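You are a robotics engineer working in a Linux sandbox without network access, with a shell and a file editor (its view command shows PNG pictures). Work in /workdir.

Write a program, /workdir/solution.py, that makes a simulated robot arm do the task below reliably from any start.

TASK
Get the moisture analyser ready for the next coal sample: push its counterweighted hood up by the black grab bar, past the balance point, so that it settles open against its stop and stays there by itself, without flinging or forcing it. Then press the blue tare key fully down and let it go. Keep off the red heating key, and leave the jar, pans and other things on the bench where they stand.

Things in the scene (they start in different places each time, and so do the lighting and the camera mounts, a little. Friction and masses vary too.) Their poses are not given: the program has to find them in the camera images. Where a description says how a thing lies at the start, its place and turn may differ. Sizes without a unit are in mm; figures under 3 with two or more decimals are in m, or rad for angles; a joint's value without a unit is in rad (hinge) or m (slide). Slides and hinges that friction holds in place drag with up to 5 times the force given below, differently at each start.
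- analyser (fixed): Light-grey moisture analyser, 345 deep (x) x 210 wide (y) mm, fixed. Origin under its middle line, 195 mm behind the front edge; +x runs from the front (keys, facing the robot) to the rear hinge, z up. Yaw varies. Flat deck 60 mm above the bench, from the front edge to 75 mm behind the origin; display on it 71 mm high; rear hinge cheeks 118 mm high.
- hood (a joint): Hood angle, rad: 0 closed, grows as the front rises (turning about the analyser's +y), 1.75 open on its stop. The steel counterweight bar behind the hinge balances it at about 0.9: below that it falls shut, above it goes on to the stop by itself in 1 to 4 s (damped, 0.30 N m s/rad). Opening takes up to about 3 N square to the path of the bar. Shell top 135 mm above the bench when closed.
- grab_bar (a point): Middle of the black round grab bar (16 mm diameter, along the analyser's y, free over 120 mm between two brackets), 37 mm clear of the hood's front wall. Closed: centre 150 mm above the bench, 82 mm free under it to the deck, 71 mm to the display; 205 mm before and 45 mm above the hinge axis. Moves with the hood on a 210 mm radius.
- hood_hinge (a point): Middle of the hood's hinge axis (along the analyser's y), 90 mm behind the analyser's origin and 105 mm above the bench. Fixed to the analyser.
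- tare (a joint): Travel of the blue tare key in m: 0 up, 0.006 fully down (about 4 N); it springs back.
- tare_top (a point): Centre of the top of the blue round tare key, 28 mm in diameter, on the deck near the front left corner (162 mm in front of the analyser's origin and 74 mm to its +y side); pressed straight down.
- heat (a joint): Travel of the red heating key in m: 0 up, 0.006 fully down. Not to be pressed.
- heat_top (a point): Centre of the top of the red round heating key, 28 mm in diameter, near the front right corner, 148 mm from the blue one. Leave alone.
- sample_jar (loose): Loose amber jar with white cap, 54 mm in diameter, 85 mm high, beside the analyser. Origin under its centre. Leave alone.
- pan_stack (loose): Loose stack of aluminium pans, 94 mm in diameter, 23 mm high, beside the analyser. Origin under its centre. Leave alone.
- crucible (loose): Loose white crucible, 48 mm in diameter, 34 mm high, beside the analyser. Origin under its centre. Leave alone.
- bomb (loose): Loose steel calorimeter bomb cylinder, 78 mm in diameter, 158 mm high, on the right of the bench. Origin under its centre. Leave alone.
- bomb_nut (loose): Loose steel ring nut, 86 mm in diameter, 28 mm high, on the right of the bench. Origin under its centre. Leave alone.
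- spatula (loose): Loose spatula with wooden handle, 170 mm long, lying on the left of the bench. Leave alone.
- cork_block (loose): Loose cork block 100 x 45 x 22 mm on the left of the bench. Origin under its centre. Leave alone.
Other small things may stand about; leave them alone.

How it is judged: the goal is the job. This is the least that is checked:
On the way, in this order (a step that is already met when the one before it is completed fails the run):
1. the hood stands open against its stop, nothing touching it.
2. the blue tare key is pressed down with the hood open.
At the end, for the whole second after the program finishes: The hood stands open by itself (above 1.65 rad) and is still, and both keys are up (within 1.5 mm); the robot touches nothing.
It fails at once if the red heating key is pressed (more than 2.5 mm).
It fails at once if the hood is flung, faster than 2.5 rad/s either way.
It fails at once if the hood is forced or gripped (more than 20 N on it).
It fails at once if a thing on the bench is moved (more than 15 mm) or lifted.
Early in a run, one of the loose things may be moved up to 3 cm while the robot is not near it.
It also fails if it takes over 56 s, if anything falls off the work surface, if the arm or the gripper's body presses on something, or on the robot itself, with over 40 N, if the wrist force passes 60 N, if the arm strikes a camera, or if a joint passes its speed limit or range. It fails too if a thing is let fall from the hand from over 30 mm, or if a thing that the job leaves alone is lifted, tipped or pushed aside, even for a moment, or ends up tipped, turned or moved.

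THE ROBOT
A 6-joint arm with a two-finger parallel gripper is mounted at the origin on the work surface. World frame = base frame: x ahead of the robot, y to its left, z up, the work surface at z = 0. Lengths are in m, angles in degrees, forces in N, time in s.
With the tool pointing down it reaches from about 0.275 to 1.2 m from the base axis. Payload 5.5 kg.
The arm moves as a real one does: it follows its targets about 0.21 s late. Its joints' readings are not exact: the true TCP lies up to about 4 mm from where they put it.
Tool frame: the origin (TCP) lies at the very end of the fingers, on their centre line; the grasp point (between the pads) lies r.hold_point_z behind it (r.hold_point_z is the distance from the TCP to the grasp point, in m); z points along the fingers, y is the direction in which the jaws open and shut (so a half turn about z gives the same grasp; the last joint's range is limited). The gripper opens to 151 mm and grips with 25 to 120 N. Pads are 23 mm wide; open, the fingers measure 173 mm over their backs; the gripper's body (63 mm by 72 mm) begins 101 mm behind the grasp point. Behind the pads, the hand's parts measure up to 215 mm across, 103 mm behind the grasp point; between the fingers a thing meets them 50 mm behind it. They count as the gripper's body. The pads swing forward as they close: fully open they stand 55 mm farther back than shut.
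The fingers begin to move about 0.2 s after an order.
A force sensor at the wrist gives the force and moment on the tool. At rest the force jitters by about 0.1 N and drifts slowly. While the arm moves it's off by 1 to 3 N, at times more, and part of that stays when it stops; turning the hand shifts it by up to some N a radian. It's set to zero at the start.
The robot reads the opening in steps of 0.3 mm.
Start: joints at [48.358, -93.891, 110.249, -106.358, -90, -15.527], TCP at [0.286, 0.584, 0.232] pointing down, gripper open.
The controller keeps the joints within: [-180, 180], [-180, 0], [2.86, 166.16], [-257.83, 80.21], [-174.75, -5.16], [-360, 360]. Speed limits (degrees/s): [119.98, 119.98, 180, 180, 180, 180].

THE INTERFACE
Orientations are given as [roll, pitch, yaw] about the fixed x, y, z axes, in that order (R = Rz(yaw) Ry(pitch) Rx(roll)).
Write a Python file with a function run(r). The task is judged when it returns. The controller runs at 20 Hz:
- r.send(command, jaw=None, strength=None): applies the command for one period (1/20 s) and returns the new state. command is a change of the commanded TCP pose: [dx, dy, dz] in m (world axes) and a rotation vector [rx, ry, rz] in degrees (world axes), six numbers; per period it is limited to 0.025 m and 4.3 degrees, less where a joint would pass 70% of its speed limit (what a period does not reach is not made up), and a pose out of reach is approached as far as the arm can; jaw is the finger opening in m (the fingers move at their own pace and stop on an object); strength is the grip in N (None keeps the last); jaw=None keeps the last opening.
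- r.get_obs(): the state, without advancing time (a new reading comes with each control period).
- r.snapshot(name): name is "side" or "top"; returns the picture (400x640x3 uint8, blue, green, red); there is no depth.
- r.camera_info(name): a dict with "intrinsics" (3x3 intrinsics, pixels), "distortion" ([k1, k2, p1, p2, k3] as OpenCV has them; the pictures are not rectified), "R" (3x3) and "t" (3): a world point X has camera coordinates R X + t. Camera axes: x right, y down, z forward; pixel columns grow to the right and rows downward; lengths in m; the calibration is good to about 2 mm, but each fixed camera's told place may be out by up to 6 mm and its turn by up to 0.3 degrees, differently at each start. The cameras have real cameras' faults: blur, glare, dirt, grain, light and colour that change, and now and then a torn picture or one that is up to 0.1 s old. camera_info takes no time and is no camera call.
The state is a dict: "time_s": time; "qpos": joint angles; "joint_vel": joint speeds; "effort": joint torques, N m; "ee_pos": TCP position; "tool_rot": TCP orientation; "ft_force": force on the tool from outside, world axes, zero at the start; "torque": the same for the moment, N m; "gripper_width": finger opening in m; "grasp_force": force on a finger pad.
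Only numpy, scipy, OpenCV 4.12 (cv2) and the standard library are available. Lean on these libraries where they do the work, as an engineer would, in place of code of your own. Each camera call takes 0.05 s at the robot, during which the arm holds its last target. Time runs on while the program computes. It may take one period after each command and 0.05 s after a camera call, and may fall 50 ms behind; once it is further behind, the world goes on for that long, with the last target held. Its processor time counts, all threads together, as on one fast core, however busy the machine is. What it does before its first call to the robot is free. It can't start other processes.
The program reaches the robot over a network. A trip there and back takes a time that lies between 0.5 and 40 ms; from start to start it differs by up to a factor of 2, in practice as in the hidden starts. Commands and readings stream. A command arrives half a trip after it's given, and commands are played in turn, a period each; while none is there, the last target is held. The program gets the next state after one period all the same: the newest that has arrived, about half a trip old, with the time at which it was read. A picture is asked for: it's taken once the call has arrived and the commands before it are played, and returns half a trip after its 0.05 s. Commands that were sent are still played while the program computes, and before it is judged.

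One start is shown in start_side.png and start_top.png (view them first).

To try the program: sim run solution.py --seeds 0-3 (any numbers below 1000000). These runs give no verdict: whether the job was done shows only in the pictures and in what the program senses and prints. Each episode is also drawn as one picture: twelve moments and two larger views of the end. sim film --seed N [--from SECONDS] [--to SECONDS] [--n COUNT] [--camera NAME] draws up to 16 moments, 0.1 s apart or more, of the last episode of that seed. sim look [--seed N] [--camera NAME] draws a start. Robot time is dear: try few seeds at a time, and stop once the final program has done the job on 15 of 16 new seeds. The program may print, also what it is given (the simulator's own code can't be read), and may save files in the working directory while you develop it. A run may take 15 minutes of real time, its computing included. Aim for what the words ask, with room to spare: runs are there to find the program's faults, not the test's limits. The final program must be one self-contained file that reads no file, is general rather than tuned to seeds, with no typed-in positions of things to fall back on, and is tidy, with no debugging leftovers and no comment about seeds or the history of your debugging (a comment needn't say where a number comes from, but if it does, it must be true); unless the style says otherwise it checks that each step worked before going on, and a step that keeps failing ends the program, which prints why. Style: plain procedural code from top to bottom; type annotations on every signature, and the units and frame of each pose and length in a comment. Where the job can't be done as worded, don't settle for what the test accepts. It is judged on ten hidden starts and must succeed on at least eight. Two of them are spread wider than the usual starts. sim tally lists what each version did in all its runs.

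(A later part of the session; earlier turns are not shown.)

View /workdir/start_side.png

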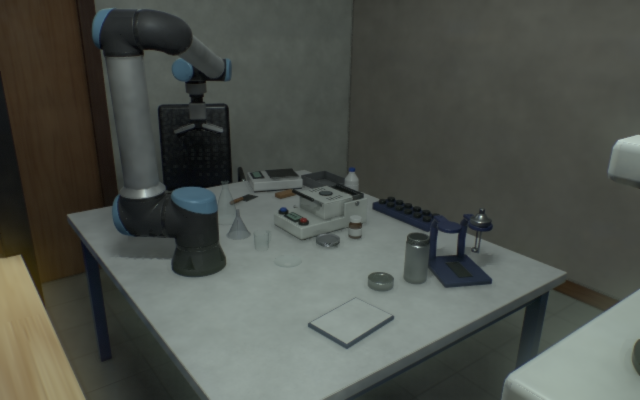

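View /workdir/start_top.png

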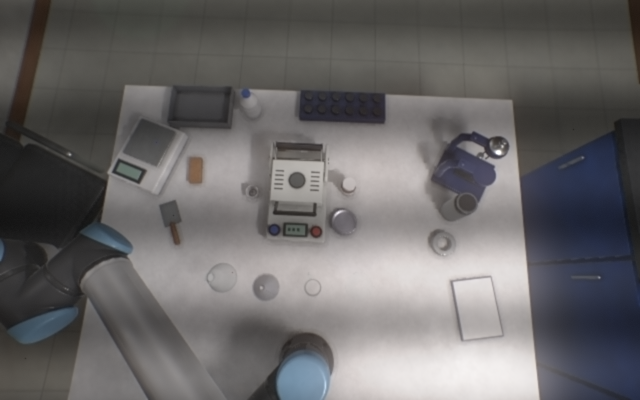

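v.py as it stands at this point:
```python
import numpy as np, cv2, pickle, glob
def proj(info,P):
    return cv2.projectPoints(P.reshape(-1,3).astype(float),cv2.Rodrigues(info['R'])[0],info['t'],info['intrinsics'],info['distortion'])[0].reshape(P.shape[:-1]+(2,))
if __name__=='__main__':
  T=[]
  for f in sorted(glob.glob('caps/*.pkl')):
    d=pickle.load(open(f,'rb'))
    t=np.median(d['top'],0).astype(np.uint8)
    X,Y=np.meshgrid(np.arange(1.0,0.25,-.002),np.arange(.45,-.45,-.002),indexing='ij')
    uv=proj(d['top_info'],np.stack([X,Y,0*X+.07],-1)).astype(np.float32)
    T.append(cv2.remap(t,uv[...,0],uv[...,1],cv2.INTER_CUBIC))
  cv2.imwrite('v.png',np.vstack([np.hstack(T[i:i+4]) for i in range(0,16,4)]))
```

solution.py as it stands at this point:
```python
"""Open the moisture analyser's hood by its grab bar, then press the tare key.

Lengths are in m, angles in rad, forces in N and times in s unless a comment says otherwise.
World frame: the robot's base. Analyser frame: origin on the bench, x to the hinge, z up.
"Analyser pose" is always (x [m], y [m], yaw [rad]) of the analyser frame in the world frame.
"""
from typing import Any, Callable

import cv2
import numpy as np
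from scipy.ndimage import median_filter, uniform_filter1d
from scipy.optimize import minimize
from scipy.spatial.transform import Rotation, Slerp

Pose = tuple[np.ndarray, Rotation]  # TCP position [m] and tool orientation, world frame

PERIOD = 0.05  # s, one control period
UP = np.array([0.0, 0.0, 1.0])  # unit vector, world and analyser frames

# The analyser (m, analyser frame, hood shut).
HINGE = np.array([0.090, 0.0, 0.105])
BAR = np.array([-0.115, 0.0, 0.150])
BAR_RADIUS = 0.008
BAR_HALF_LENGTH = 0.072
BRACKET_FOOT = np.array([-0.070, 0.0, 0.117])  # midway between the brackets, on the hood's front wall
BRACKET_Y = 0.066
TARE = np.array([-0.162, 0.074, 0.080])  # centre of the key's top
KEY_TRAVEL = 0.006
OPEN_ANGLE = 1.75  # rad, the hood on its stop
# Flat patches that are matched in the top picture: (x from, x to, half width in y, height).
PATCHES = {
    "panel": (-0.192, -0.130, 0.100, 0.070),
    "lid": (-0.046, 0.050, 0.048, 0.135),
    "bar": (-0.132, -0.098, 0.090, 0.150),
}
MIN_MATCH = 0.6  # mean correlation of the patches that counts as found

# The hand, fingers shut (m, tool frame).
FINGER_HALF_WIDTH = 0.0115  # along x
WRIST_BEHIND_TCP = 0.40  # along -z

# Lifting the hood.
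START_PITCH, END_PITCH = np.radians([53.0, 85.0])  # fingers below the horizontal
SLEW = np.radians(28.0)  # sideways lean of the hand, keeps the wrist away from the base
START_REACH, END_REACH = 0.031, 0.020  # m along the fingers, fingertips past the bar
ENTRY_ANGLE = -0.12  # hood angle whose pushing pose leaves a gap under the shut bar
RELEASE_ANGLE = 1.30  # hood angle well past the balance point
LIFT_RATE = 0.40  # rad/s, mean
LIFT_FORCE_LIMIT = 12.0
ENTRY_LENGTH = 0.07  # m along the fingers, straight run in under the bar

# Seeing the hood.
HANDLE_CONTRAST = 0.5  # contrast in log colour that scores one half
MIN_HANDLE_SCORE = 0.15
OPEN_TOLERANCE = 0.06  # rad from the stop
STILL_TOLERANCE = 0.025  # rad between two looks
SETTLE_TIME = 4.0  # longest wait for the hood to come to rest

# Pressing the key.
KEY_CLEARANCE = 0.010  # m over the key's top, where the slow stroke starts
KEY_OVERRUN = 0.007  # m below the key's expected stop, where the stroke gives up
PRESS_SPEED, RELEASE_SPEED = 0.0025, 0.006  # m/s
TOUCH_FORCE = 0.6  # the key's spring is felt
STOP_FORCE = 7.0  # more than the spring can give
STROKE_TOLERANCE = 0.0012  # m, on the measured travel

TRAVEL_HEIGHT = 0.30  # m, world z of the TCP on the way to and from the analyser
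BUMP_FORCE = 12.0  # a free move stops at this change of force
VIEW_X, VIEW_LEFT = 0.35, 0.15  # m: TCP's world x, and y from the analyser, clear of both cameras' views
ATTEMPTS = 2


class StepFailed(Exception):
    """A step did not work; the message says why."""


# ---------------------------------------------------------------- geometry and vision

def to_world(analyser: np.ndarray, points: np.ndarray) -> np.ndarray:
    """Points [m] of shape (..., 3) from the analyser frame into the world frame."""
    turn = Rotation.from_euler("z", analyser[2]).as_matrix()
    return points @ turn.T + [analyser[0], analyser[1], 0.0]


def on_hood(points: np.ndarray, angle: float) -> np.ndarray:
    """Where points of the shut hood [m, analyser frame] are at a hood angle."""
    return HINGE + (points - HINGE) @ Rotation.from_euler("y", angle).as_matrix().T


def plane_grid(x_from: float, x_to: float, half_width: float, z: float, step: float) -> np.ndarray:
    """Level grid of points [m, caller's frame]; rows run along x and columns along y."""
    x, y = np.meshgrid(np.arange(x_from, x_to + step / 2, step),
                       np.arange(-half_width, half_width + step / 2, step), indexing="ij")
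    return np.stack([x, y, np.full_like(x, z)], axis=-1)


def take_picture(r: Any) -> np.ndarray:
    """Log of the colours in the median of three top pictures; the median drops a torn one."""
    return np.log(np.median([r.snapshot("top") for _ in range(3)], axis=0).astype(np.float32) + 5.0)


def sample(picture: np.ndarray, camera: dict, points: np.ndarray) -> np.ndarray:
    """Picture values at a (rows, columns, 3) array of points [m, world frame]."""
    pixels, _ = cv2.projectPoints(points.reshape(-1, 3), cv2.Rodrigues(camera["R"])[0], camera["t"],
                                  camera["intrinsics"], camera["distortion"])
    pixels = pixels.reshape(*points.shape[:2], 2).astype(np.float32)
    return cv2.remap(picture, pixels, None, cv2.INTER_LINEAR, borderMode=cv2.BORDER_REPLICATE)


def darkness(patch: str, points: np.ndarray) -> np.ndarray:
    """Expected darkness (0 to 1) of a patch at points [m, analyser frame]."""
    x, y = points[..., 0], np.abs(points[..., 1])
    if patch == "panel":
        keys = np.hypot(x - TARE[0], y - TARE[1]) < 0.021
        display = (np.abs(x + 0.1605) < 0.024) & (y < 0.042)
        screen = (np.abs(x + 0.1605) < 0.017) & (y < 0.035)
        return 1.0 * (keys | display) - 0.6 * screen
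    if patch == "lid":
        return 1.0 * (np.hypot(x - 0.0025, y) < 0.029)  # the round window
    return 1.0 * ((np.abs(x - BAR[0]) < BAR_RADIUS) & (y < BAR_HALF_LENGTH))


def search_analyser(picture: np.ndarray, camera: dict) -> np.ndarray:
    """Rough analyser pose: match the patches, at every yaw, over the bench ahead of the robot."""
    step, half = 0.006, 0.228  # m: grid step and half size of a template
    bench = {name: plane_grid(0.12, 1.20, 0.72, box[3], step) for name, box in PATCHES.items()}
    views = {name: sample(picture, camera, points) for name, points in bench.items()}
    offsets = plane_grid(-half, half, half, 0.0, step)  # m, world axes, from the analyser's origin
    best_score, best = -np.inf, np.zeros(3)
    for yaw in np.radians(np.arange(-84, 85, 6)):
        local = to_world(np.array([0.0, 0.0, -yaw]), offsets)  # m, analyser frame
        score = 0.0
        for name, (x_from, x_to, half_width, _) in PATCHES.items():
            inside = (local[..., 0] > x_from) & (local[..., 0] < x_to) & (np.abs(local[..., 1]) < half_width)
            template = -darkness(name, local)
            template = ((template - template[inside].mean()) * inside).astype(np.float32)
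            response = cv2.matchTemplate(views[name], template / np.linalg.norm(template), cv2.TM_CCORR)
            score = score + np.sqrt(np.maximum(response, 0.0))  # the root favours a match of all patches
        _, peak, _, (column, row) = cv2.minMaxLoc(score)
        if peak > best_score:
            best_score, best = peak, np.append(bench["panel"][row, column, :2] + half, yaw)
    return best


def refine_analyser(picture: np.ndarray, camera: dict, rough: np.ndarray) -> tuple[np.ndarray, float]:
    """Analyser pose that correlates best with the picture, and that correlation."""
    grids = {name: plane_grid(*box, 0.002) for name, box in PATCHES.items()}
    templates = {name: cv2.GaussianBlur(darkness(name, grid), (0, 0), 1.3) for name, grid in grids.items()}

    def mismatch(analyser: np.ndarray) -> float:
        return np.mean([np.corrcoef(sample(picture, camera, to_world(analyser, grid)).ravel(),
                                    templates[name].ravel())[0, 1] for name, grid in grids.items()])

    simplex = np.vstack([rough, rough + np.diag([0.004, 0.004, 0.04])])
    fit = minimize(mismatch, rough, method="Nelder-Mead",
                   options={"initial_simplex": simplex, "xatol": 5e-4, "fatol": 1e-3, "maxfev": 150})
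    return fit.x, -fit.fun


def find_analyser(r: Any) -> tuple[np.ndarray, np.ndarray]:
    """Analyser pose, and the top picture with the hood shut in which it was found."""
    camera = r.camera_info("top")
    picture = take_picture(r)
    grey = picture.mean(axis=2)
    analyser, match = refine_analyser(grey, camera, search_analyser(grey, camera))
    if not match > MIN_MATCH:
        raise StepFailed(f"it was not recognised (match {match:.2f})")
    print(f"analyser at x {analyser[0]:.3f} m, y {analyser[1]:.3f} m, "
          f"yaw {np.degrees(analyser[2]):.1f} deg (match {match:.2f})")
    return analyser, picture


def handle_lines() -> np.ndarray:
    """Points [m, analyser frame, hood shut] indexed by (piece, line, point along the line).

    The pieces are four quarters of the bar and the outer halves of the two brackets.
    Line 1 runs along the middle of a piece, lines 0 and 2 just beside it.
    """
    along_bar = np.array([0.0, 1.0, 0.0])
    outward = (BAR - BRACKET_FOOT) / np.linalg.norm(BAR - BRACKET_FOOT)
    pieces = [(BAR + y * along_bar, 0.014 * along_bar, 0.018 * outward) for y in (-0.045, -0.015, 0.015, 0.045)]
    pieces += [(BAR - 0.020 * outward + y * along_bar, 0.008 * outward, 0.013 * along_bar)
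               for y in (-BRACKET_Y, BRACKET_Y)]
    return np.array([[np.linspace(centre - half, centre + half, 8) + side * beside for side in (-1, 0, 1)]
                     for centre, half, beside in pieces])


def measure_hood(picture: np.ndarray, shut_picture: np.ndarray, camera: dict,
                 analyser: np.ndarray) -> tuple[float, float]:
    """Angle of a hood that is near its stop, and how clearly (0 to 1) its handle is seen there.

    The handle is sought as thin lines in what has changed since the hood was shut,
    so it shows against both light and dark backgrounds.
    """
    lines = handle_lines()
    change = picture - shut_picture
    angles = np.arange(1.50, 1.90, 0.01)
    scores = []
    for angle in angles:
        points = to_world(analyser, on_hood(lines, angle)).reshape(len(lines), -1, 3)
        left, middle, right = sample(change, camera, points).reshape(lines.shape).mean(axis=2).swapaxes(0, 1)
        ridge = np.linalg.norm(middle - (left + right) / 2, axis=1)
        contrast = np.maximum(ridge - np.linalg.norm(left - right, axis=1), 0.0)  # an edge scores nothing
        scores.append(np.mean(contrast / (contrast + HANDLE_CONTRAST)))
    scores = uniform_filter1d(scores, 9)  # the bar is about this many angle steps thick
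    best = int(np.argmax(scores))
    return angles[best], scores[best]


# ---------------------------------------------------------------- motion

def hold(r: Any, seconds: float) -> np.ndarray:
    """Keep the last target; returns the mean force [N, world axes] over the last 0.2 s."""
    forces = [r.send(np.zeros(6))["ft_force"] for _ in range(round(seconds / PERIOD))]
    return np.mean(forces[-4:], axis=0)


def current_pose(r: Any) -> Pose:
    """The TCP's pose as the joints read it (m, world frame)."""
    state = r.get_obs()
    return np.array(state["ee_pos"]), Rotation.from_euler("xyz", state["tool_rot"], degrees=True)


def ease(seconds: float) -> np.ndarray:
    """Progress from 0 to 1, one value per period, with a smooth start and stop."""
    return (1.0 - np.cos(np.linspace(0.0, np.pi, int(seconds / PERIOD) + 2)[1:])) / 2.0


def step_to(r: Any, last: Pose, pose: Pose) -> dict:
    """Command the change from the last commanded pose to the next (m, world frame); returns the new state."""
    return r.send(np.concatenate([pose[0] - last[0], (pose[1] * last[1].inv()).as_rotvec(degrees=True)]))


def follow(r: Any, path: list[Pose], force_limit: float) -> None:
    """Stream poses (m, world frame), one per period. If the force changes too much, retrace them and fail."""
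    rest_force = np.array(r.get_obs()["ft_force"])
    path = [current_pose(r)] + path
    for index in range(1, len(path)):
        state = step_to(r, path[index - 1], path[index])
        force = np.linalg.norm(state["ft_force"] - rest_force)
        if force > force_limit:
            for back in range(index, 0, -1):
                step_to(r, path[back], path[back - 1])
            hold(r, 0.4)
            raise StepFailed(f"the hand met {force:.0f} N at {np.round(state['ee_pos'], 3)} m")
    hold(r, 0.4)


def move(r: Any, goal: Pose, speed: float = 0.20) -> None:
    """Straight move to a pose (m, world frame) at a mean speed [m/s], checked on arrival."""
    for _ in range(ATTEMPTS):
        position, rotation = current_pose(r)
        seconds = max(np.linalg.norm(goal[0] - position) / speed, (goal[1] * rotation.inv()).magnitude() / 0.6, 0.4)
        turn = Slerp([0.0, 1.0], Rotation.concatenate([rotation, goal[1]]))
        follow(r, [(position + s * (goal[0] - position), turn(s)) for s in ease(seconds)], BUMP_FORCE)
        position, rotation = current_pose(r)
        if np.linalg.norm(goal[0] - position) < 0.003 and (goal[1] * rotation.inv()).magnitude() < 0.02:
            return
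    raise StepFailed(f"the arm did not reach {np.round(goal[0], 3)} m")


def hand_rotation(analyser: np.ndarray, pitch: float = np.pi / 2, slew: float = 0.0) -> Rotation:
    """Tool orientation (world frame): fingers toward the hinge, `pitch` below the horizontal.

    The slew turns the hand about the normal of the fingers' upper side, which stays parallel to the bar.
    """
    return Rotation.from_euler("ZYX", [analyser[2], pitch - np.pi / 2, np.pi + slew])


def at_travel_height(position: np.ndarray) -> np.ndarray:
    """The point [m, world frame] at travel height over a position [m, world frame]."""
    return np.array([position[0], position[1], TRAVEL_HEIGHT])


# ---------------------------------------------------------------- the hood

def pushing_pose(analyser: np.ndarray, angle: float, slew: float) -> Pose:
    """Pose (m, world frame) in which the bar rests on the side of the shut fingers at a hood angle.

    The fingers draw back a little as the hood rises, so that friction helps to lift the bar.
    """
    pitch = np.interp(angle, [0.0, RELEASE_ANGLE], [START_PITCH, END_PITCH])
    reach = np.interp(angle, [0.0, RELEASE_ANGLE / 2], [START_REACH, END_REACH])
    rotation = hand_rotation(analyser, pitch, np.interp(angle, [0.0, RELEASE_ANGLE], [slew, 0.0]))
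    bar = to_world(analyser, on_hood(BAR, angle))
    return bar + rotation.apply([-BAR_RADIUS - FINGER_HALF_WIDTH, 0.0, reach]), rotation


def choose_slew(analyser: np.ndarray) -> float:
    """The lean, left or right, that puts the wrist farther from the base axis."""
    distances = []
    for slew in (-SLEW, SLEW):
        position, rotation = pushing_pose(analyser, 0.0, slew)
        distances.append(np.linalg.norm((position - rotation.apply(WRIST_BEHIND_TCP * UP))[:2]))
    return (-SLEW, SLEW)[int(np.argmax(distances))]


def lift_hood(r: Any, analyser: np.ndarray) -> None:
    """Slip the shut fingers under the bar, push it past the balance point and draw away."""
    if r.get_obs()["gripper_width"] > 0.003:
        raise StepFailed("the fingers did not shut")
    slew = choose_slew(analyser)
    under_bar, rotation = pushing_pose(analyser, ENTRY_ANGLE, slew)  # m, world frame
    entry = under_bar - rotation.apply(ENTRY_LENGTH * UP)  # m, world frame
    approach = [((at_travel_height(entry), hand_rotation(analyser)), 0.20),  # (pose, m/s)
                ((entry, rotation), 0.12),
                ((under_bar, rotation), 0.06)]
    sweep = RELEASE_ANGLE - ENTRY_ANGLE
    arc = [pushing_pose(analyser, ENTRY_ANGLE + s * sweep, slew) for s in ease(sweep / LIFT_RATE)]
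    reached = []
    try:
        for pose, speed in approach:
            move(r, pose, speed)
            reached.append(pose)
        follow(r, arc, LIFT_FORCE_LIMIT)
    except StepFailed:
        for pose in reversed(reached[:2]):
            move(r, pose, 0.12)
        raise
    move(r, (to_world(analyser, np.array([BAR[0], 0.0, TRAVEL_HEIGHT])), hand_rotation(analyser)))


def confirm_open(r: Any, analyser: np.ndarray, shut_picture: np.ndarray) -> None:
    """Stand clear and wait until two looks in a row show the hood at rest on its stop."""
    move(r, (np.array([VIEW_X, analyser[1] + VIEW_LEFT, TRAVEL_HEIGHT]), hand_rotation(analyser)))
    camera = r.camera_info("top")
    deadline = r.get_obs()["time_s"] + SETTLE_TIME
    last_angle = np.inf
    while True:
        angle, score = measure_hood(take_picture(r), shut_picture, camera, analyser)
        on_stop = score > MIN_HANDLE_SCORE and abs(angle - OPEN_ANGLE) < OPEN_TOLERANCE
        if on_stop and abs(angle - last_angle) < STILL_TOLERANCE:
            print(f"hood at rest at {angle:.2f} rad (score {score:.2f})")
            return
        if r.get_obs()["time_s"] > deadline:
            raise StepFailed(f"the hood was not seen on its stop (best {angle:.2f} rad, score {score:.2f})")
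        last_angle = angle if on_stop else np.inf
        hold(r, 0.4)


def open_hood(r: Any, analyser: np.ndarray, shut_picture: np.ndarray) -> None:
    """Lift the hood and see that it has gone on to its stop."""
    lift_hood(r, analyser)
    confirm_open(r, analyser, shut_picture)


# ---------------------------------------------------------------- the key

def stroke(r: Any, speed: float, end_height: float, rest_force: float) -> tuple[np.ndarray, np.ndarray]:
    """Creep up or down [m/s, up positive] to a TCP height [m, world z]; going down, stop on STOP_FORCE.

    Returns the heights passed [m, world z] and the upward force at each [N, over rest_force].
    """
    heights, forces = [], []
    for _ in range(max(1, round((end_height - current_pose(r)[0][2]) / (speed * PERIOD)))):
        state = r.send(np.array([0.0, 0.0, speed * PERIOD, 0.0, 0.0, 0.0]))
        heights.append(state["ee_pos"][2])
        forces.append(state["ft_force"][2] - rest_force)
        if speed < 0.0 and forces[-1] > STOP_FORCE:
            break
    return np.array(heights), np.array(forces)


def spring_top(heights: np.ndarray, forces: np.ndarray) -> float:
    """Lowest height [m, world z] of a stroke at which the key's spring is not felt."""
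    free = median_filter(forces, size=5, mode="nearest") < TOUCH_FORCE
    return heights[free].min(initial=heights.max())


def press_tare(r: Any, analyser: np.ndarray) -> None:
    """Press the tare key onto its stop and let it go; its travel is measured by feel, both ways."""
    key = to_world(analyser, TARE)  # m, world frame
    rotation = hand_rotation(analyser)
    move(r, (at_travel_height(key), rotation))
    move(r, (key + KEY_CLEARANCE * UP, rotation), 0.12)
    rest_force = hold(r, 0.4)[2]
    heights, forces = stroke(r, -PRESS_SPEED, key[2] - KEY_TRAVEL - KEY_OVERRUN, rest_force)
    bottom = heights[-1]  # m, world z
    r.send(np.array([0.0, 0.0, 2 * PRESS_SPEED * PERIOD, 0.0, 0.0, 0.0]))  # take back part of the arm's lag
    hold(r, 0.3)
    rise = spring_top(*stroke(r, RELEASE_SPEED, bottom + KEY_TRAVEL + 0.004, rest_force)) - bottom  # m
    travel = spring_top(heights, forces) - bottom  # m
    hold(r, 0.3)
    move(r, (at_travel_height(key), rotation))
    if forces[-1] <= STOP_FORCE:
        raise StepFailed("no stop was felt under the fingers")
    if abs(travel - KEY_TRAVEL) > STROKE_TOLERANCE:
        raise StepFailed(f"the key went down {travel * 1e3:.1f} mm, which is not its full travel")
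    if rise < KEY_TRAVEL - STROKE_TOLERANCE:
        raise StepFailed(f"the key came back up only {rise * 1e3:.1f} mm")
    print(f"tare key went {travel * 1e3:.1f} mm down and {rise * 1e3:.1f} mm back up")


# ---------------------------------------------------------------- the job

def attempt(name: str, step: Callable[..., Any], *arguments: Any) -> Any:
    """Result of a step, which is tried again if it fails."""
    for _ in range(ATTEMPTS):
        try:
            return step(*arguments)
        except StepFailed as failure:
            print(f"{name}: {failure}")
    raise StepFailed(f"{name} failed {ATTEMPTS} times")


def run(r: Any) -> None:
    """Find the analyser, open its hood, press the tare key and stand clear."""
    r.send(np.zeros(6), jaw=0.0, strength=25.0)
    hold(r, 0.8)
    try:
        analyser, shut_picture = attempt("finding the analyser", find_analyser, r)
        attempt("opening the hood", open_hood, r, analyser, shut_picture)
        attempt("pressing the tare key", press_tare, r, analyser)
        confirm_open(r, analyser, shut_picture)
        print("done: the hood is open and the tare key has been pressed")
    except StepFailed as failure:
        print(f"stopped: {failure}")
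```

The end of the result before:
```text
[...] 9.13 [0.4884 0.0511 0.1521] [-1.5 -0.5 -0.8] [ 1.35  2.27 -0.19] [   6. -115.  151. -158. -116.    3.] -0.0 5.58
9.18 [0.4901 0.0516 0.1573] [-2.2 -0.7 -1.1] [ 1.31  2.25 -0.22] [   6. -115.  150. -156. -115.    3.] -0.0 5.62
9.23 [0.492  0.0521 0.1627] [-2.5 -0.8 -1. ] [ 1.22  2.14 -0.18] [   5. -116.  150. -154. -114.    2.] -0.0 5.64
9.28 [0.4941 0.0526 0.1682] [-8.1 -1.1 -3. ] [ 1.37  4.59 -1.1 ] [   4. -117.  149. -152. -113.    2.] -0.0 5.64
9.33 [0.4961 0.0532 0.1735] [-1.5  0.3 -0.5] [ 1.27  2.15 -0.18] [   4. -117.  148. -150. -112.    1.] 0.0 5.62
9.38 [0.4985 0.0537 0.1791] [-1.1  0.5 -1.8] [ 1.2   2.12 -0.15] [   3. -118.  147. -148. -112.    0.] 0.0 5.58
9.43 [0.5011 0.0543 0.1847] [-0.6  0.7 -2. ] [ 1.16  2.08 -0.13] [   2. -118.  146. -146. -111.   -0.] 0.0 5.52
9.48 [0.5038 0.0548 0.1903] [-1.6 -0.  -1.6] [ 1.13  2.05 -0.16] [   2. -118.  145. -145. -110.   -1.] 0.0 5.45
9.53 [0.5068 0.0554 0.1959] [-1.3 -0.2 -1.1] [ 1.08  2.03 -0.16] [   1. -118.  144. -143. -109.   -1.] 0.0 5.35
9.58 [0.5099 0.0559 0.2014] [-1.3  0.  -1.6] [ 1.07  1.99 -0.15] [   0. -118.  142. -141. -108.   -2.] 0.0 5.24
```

```bash
cd /workdir; python3 - <<'E'
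s=open('solution.py').read()
s=s.replace('''    path = [current_pose(r)] + path
''','''    path = [current_pose(r)] + path
    last_force = 0.0
''')
s=s.replace("        if force > force_limit:\n","        if min(force, last_force) > force_limit:  # a single reading may be a contact's tick\n")
s=s.replace('''3)} m")
    hold(r, 0.4)
''','''3)} m")
        last_force = force
    hold(r, 0.4)
''')
s=s.replace("LIFT_RATE = 0.40","LIFT_RATE = 0.32")
s=s.replace("# m: TCP's world x, and y from the analyser, clear of both cameras' views","# m, TCP's world x and y offset from the analyser: hood in view from above")
s=s.replace("def handle_lines","def handle_lines")
open('solution.py','w').write(s)
E
sed -n '/^def follow/,/^def move/p' solution.py; sim run solution.py --seeds 200-207 | grep -v -e printed: -e drawn
```

```text
def follow(r: Any, path: list[Pose], force_limit: float) -> None:
    """Stream poses (m, world frame), one per period. If the force changes too much, retrace them and fail."""
    rest_force = np.array(r.get_obs()["ft_force"])
    path = [current_pose(r)] + path
    last_force = 0.0
    for index in range(1, len(path)):
        state = step_to(r, path[index - 1], path[index])
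        force = np.linalg.norm(state["ft_force"] - rest_force)
        if min(force, last_force) > force_limit:  # a single reading may be a contact's tick
            for back in range(index, 0, -1):
                step_to(r, path[back], path[back - 1])
            hold(r, 0.4)
            raise StepFailed(f"the hand met {force:.0f} N at {np.round(state['ee_pos'], 3)} m")
        last_force = force
    hold(r, 0.4)


def move(r: Any, goal: Pose, speed: float = 0.20) -> None:
seed 200: ran (33.36 s, 0.22 s of it while the program computed)
  peaks (forces smoothed over 0.04 s; joint_speed as a share of its limit): {'wrist_N': 13.87, 'joint_speed': 0.29}
    analyser at x 0.648 m, y 0.107 m, yaw -26.8 deg (match 0.93)
    hood at rest at 1.74 rad (score 0.21)
    tare key went 6.2 mm down and 6.2 mm back up
    hood at rest at 1.74 rad (score 0.21)
    done: the hood is open and the tare key has been pressed
seed 201: ran (34.03 s, 0.23 s of it while the program computed)
  peaks (forces smoothed over 0.04 s; joint_speed as a share of its limit): {'wrist_N': 15.35, 'joint_speed': 0.37}
    analyser at x 0.635 m, y 0.046 m, yaw 19.3 deg (match 0.92)
    hood at rest at 1.74 rad (score 0.53)
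    tare key went 6.2 mm down and 6.3 mm back up
    hood at rest at 1.74 rad (score 0.53)
    done: the hood is open and the tare key has been pressed
seed 202: ran (33.05 s, 0.1 s of it while the program computed)
  peaks (forces smoothed over 0.04 s; joint_speed as a share of its limit): {'wrist_N': 14.77, 'joint_speed': 0.39}
    analyser at x 0.638 m, y 0.022 m, yaw -5.7 deg (match 0.91)
    hood at rest at 1.75 rad (score 0.35)
    tare key went 6.2 mm down and 6.3 mm back up
    hood at rest at 1.75 rad (score 0.38)
    done: the hood is open and the tare key has been pressed
seed 203: ran (32.49 s, 0.22 s of it while the program computed)
  peaks (forces smoothed over 0.04 s; joint_speed as a share of its limit): {'wrist_N': 14.18, 'joint_speed': 0.35}
    analyser at x 0.597 m, y 0.061 m, yaw -12.0 deg (match 0.91)
    hood at rest at 1.75 rad (score 0.29)
    tare key went 6.2 mm down and 6.2 mm back up
    hood at rest at 1.75 rad (score 0.30)
    done: the hood is open and the tare key has been pressed
seed 204: ran (32.72 s, 0.12 s of it while the program computed)
  peaks (forces smoothed over 0.04 s; joint_speed as a share of its limit): {'wrist_N': 14.45, 'joint_speed': 0.31}
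    analyser at x 0.637 m, y 0.107 m, yaw -20.1 deg (match 0.72)
    hood at rest at 1.74 rad (score 0.53)
    tare key went 6.3 mm down and 6.3 mm back up
    hood at rest at 1.74 rad (score 0.53)
    done: the hood is open and the tare key has been pressed
seed 205: ran (33.35 s, 0.12 s of it while the program computed)
  peaks (forces smoothed over 0.04 s; joint_speed as a share of its limit): {'wrist_N': 13.11, 'joint_speed': 0.42}
    analyser at x 0.664 m, y 0.040 m, yaw -1.7 deg (match 0.80)
    hood at rest at 1.75 rad (score 0.56)
    tare key went 6.2 mm down and 6.4 mm back up
    hood at rest at 1.75 rad (score 0.56)
    done: the hood is open and the tare key has been pressed
seed 206: ran (33.95 s, 0.28 s of it while the program computed)
  peaks (forces smoothed over 0.04 s; joint_speed as a share of its limit): {'wrist_N': 15.93, 'joint_speed': 0.39}
    analyser at x 0.609 m, y 0.025 m, yaw 17.5 deg (match 0.92)
    hood at rest at 1.73 rad (score 0.52)
    tare key went 6.2 mm down and 6.3 mm back up
    hood at rest at 1.73 rad (score 0.52)
    done: the hood is open and the tare key has been pressed
seed 207: ran (32.46 s, 0.14 s of it while the program computed)
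  peaks (forces smoothed over 0.04 s; joint_speed as a share of its limit): {'wrist_N': 14.56, 'joint_speed': 0.36}
    analyser at x 0.584 m, y 0.017 m, yaw -7.5 deg (match 0.85)
    hood at rest at 1.76 rad (score 0.41)
    tare key went 6.2 mm down and 6.3 mm back up
    hood at rest at 1.76 rad (score 0.41)
    done: the hood is open and the tare key has been pressed
8 run
```

```bash
cd /workdir; ls pics | tail -12; cat > neg.py <<'E'
import pickle,glob,numpy as np,cv2,solution as S
from v import proj
L=lambda P:np.log(np.median(P,0).astype(np.float32)+5)
out=[]
for f in sorted(glob.glob('caps/*')):
    d=pickle.load(open(f,'rb'));c=d['top_info'];g=L(d['top'][:3]).mean(2)
    a,m=S.refine_analyser(g,c,S.search_analyser(g,c))
    pts=proj(c,S.to_world(a,np.array([[x,y,z] for x in(-.21,.16) for y in(-.12,.12) for z in(0,.15)])))
    g2=cv2.fillConvexPoly(g.copy(),cv2.convexHull(pts.astype(np.int32)),float(np.median(g[200:300,350:420])))+np.random.randn(*g.shape).astype(np.float32)*.01
    out.append(round(S.refine_analyser(g2,c,S.search_analyser(g2,c))[1],2))
print(out)
a=[cv2.imread(glob.glob('pics/film_*_%d.png'%s)[0])[675:] for s in(200,204)]
cv2.imwrite('v.png',np.vstack(a))
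E
python3 neg.py
```

View /workdir/v.png

```text
film_29_102.png
film_29_103.png
film_37_200.png
film_37_201.png
film_37_202.png
film_37_203.png
film_37_204.png
film_37_205.png
film_37_206.png
film_37_207.png
look_2.png
part_0_102.png
[np.float64(0.33), np.float64(0.29), np.float64(0.32), np.float64(0.31), np.float64(0.31), np.float64(0.27), np.float64(0.41), np.float64(0.34), np.float64(0.27), np.float64(0.33), np.float64(0.31), np.float64(0.37), np.float64(0.29), np.float64(0.26), np.float64(0.3), np.float64(0.34)]
```

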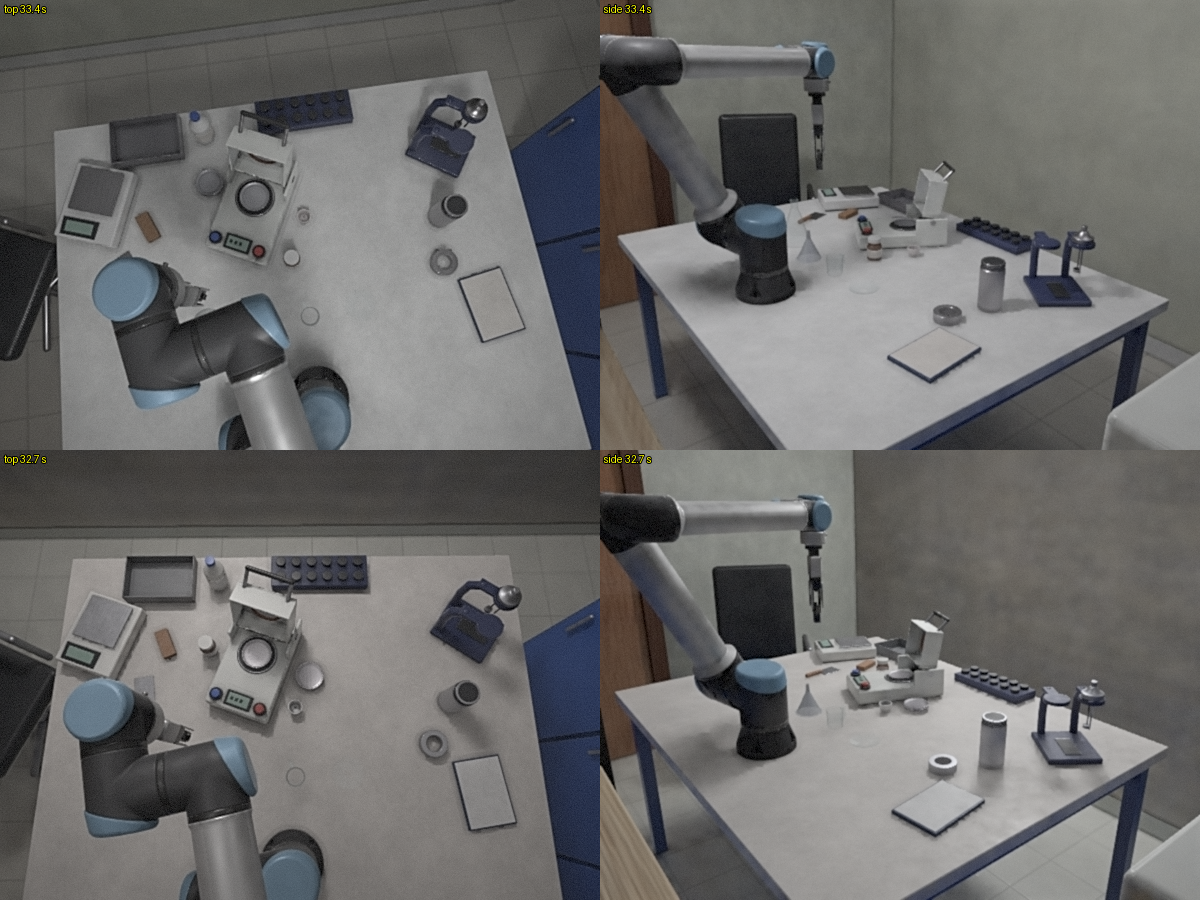

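```bash
cd /workdir; sed -i 's/^MIN_MATCH = 0.6 /MIN_MATCH = 0.53 /; s/^MIN_HANDLE_SCORE = 0.15/MIN_HANDLE_SCORE = 0.08  # score that counts as seeing the handle/' solution.py; sim run solution.py --seeds 300-307 | grep -v -e printed: -e drawn | cut -c1-130;  sim run solution.py --seeds 308-315 | grep -v -e printed: -e drawn | cut -c1-130
```

```text
seed 300: ran (33.03 s, 0.17 s of it while the program computed)
  peaks (forces smoothed over 0.04 s; joint_speed as a share of its limit): {'wrist_N': 12.99, 'joint_speed': 0.3}
    analyser at x 0.658 m, y 0.059 m, yaw -22.6 deg (match 0.90)
    hood at rest at 1.73 rad (score 0.47)
    tare key went 6.2 mm down and 6.4 mm back up
    hood at rest at 1.73 rad (score 0.48)
    done: the hood is open and the tare key has been pressed
seed 301: ran (34.85 s, 0.17 s of it while the program computed)
  peaks (forces smoothed over 0.04 s; joint_speed as a share of its limit): {'wrist_N': 15.95, 'joint_speed': 0.39}
    analyser at x 0.581 m, y -0.130 m, yaw 25.9 deg (match 0.86)
    hood at rest at 1.75 rad (score 0.61)
    tare key went 6.2 mm down and 6.4 mm back up
    hood at rest at 1.75 rad (score 0.62)
    done: the hood is open and the tare key has been pressed
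seed 302: ran (34.0 s, 0.33 s of it while the program computed)
  peaks (forces smoothed over 0.04 s; joint_speed as a share of its limit): {'wrist_N': 14.7, 'joint_speed': 0.41}
    analyser at x 0.625 m, y 0.031 m, yaw 13.7 deg (match 0.92)
    hood at rest at 1.73 rad (score 0.41)
    tare key went 6.2 mm down and 6.3 mm back up
    hood at rest at 1.73 rad (score 0.41)
    done: the hood is open and the tare key has been pressed
seed 303: ran (33.33 s, 0.17 s of it while the program computed)
  peaks (forces smoothed over 0.04 s; joint_speed as a share of its limit): {'wrist_N': 15.37, 'joint_speed': 0.34}
    analyser at x 0.593 m, y -0.111 m, yaw -36.5 deg (match 0.89)
    hood at rest at 1.74 rad (score 0.68)
    tare key went 6.3 mm down and 6.2 mm back up
    hood at rest at 1.74 rad (score 0.68)
    done: the hood is open and the tare key has been pressed
seed 304: ran (33.17 s, 0.27 s of it while the program computed)
  peaks (forces smoothed over 0.04 s; joint_speed as a share of its limit): {'wrist_N': 13.78, 'joint_speed': 0.44}
    analyser at x 0.622 m, y 0.009 m, yaw 0.2 deg (match 0.84)
    hood at rest at 1.74 rad (score 0.40)
    tare key went 6.2 mm down and 6.3 mm back up
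    hood at rest at 1.73 rad (score 0.40)
    done: the hood is open and the tare key has been pressed
seed 305: ran (33.82 s, 0.25 s of it while the program computed)
  peaks (forces smoothed over 0.04 s; joint_speed as a share of its limit): {'wrist_N': 14.18, 'joint_speed': 0.38}
    analyser at x 0.611 m, y 0.089 m, yaw 23.8 deg (match 0.90)
    hood at rest at 1.75 rad (score 0.59)
    tare key went 6.2 mm down and 6.3 mm back up
    hood at rest at 1.75 rad (score 0.58)
    done: the hood is open and the tare key has been pressed
seed 306: ran (33.81 s, 0.12 s of it while the program computed)
  peaks (forces smoothed over 0.04 s; joint_speed as a share of its limit): {'wrist_N': 14.74, 'joint_speed': 0.41}
    analyser at x 0.624 m, y -0.083 m, yaw 1.1 deg (match 0.89)
    hood at rest at 1.73 rad (score 0.30)
    tare key went 6.2 mm down and 6.3 mm back up
    hood at rest at 1.73 rad (score 0.31)
    done: the hood is open and the tare key has been pressed
seed 307: ran (34.57 s, 0.12 s of it while the program computed)
  peaks (forces smoothed over 0.04 s; joint_speed as a share of its limit): {'wrist_N': 14.23, 'joint_speed': 0.31}
    analyser at x 0.632 m, y 0.136 m, yaw 40.3 deg (match 0.91)
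    hood at rest at 1.74 rad (score 0.62)
    tare key went 6.2 mm down and 6.2 mm back up
    hood at rest at 1.74 rad (score 0.62)
    done: the hood is open and the tare key has been pressed
8 run
seed 308: ran (33.41 s, 0.28 s of it while the program computed)
  peaks (forces smoothed over 0.04 s; joint_speed as a share of its limit): {'wrist_N': 14.09, 'joint_speed': 0.44}
    analyser at x 0.639 m, y 0.080 m, yaw 7.4 deg (match 0.85)
    hood at rest at 1.73 rad (score 0.64)
    tare key went 6.2 mm down and 6.4 mm back up
    hood at rest at 1.73 rad (score 0.64)
    done: the hood is open and the tare key has been pressed
seed 309: ran (34.3 s, 0.38 s of it while the program computed)
  peaks (forces smoothed over 0.04 s; joint_speed as a share of its limit): {'wrist_N': 15.35, 'joint_speed': 0.37}
    analyser at x 0.632 m, y -0.038 m, yaw 12.8 deg (match 0.90)
    hood at rest at 1.72 rad (score 0.30)
    tare key went 6.3 mm down and 6.2 mm back up
    hood at rest at 1.72 rad (score 0.29)
    done: the hood is open and the tare key has been pressed
seed 310: ran (33.87 s, 0.23 s of it while the program computed)
  peaks (forces smoothed over 0.04 s; joint_speed as a share of its limit): {'wrist_N': 14.73, 'joint_speed': 0.38}
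    analyser at x 0.586 m, y 0.151 m, yaw 31.7 deg (match 0.92)
    hood at rest at 1.75 rad (score 0.41)
    tare key went 6.3 mm down and 6.3 mm back up
    hood at rest at 1.75 rad (score 0.41)
    done: the hood is open and the tare key has been pressed
seed 311: ran (34.3 s, 0.1 s of it while the program computed)
  peaks (forces smoothed over 0.04 s; joint_speed as a share of its limit): {'wrist_N': 14.12, 'joint_speed': 0.33}
    analyser at x 0.634 m, y 0.091 m, yaw 31.0 deg (match 0.90)
    hood at rest at 1.75 rad (score 0.69)
    tare key went 6.2 mm down and 6.3 mm back up
    hood at rest at 1.75 rad (score 0.70)
    done: the hood is open and the tare key has been pressed
seed 312: ran (33.31 s, 0.17 s of it while the program computed)
  peaks (forces smoothed over 0.04 s; joint_speed as a share of its limit): {'wrist_N': 14.87, 'joint_speed': 0.35}
    analyser at x 0.591 m, y -0.152 m, yaw -30.9 deg (match 0.92)
    hood at rest at 1.74 rad (score 0.54)
    tare key went 6.2 mm down and 6.3 mm back up
    hood at rest at 1.74 rad (score 0.54)
    done: the hood is open and the tare key has been pressed
seed 313: ran (33.88 s, 0.11 s of it while the program computed)
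  peaks (forces smoothed over 0.04 s; joint_speed as a share of its limit): {'wrist_N': 13.28, 'joint_speed': 0.41}
    analyser at x 0.652 m, y -0.042 m, yaw 1.7 deg (match 0.91)
    hood at rest at 1.75 rad (score 0.44)
    tare key went 6.2 mm down and 6.4 mm back up
    hood at rest at 1.75 rad (score 0.44)
    done: the hood is open and the tare key has been pressed
seed 314: ran (33.78 s, 0.12 s of it while the program computed)
  peaks (forces smoothed over 0.04 s; joint_speed as a share of its limit): {'wrist_N': 16.58, 'joint_speed': 0.37}
    analyser at x 0.659 m, y -0.040 m, yaw -14.5 deg (match 0.92)
    hood at rest at 1.74 rad (score 0.40)
    tare key went 6.3 mm down and 6.2 mm back up
    hood at rest at 1.74 rad (score 0.40)
    done: the hood is open and the tare key has been pressed
seed 315: ran (33.64 s, 0.13 s of it while the program computed)
  peaks (forces smoothed over 0.04 s; joint_speed as a share of its limit): {'wrist_N': 15.92, 'joint_speed': 0.37}
    analyser at x 0.566 m, y 0.212 m, yaw 39.7 deg (match 0.90)
    hood at rest at 1.75 rad (score 0.60)
    tare key went 6.2 mm down and 6.3 mm back up
    hood at rest at 1.75 rad (score 0.60)
    done: the hood is open and the tare key has been pressed
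8 run
```

```bash
cd /workdir; python3 - <<'E'
import cv2,glob,numpy as np
T=[]
for s in range(300,316):
    im=cv2.imread(glob.glob('pics/film_*_%d.png'%s)[0])
    a=cv2.resize(im[0:225,0:300],(600,450),interpolation=cv2.INTER_CUBIC)[140:350,110:590];b=im[675:,600:][140:350,110:590]
    T.append(np.vstack([a,b]))
cv2.imwrite('v.png',np.vstack([np.hstack(T[i:i+4]) for i in range(0,16,4)]))
E
sim tally; awk 'length>120' solution.py; grep -n -i -e seed -e debug solution.py
```

View /workdir/v.png

```text
version 1, cap.py: 4 runs, on seeds 0-3; peak wrist force 0 N, highest fall 0 mm, largest shift of a thing to be left alone 0 mm
version 2, cap.py: 16 runs, on seeds 0-15; peak wrist force 0 N, highest fall 0 mm, largest shift of a thing to be left alone 0 mm
version 3, dev.py: 1 runs, on seeds 5; peak wrist force 23 N, highest fall 0 mm, largest shift of a thing to be left alone 0 mm
version 4, dev.py: 4 runs, on seeds 1-2,4,10; peak wrist force 20 N, highest fall 0 mm, largest shift of a thing to be left alone 0 mm
version 5, dev.py: 4 runs, on seeds 100-103; peak wrist force 16 N, highest fall 0 mm, largest shift of a thing to be left alone 0 mm
version 6, solution.py: 8 runs, on seeds 200-207; peak wrist force 16 N, highest fall 0 mm, largest shift of a thing to be left alone 0 mm
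version 7, solution.py as it stands: 16 runs, on seeds 300-315; peak wrist force 17 N, highest fall 0 mm, largest shift of a thing to be left alone 0 mm
```

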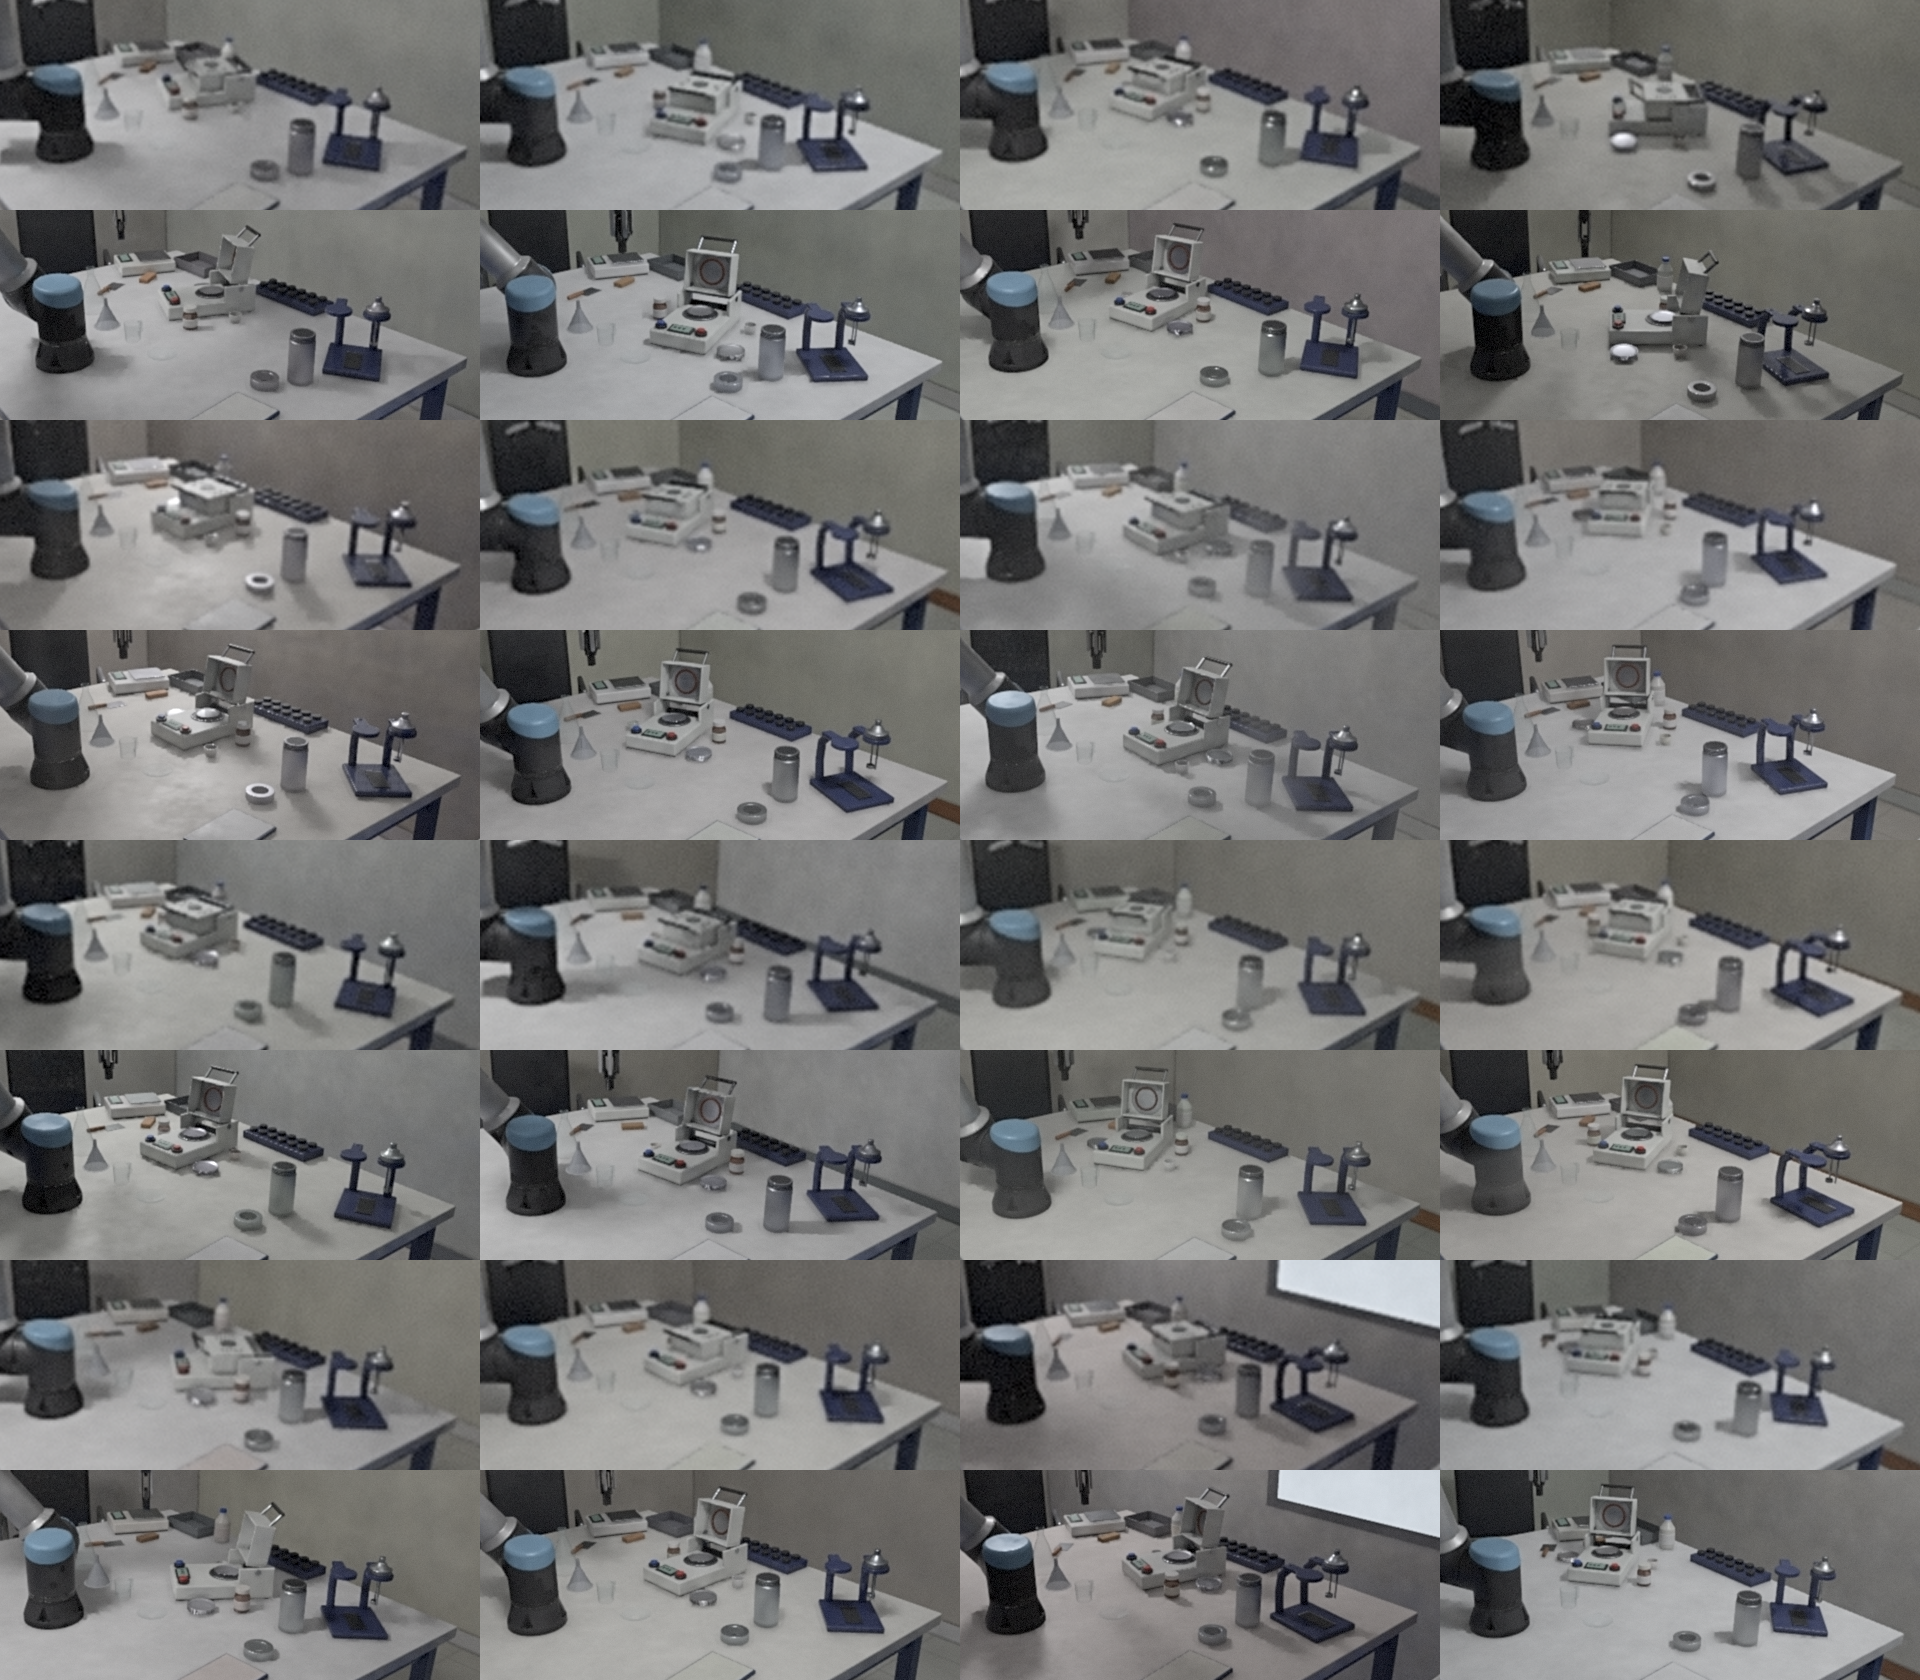

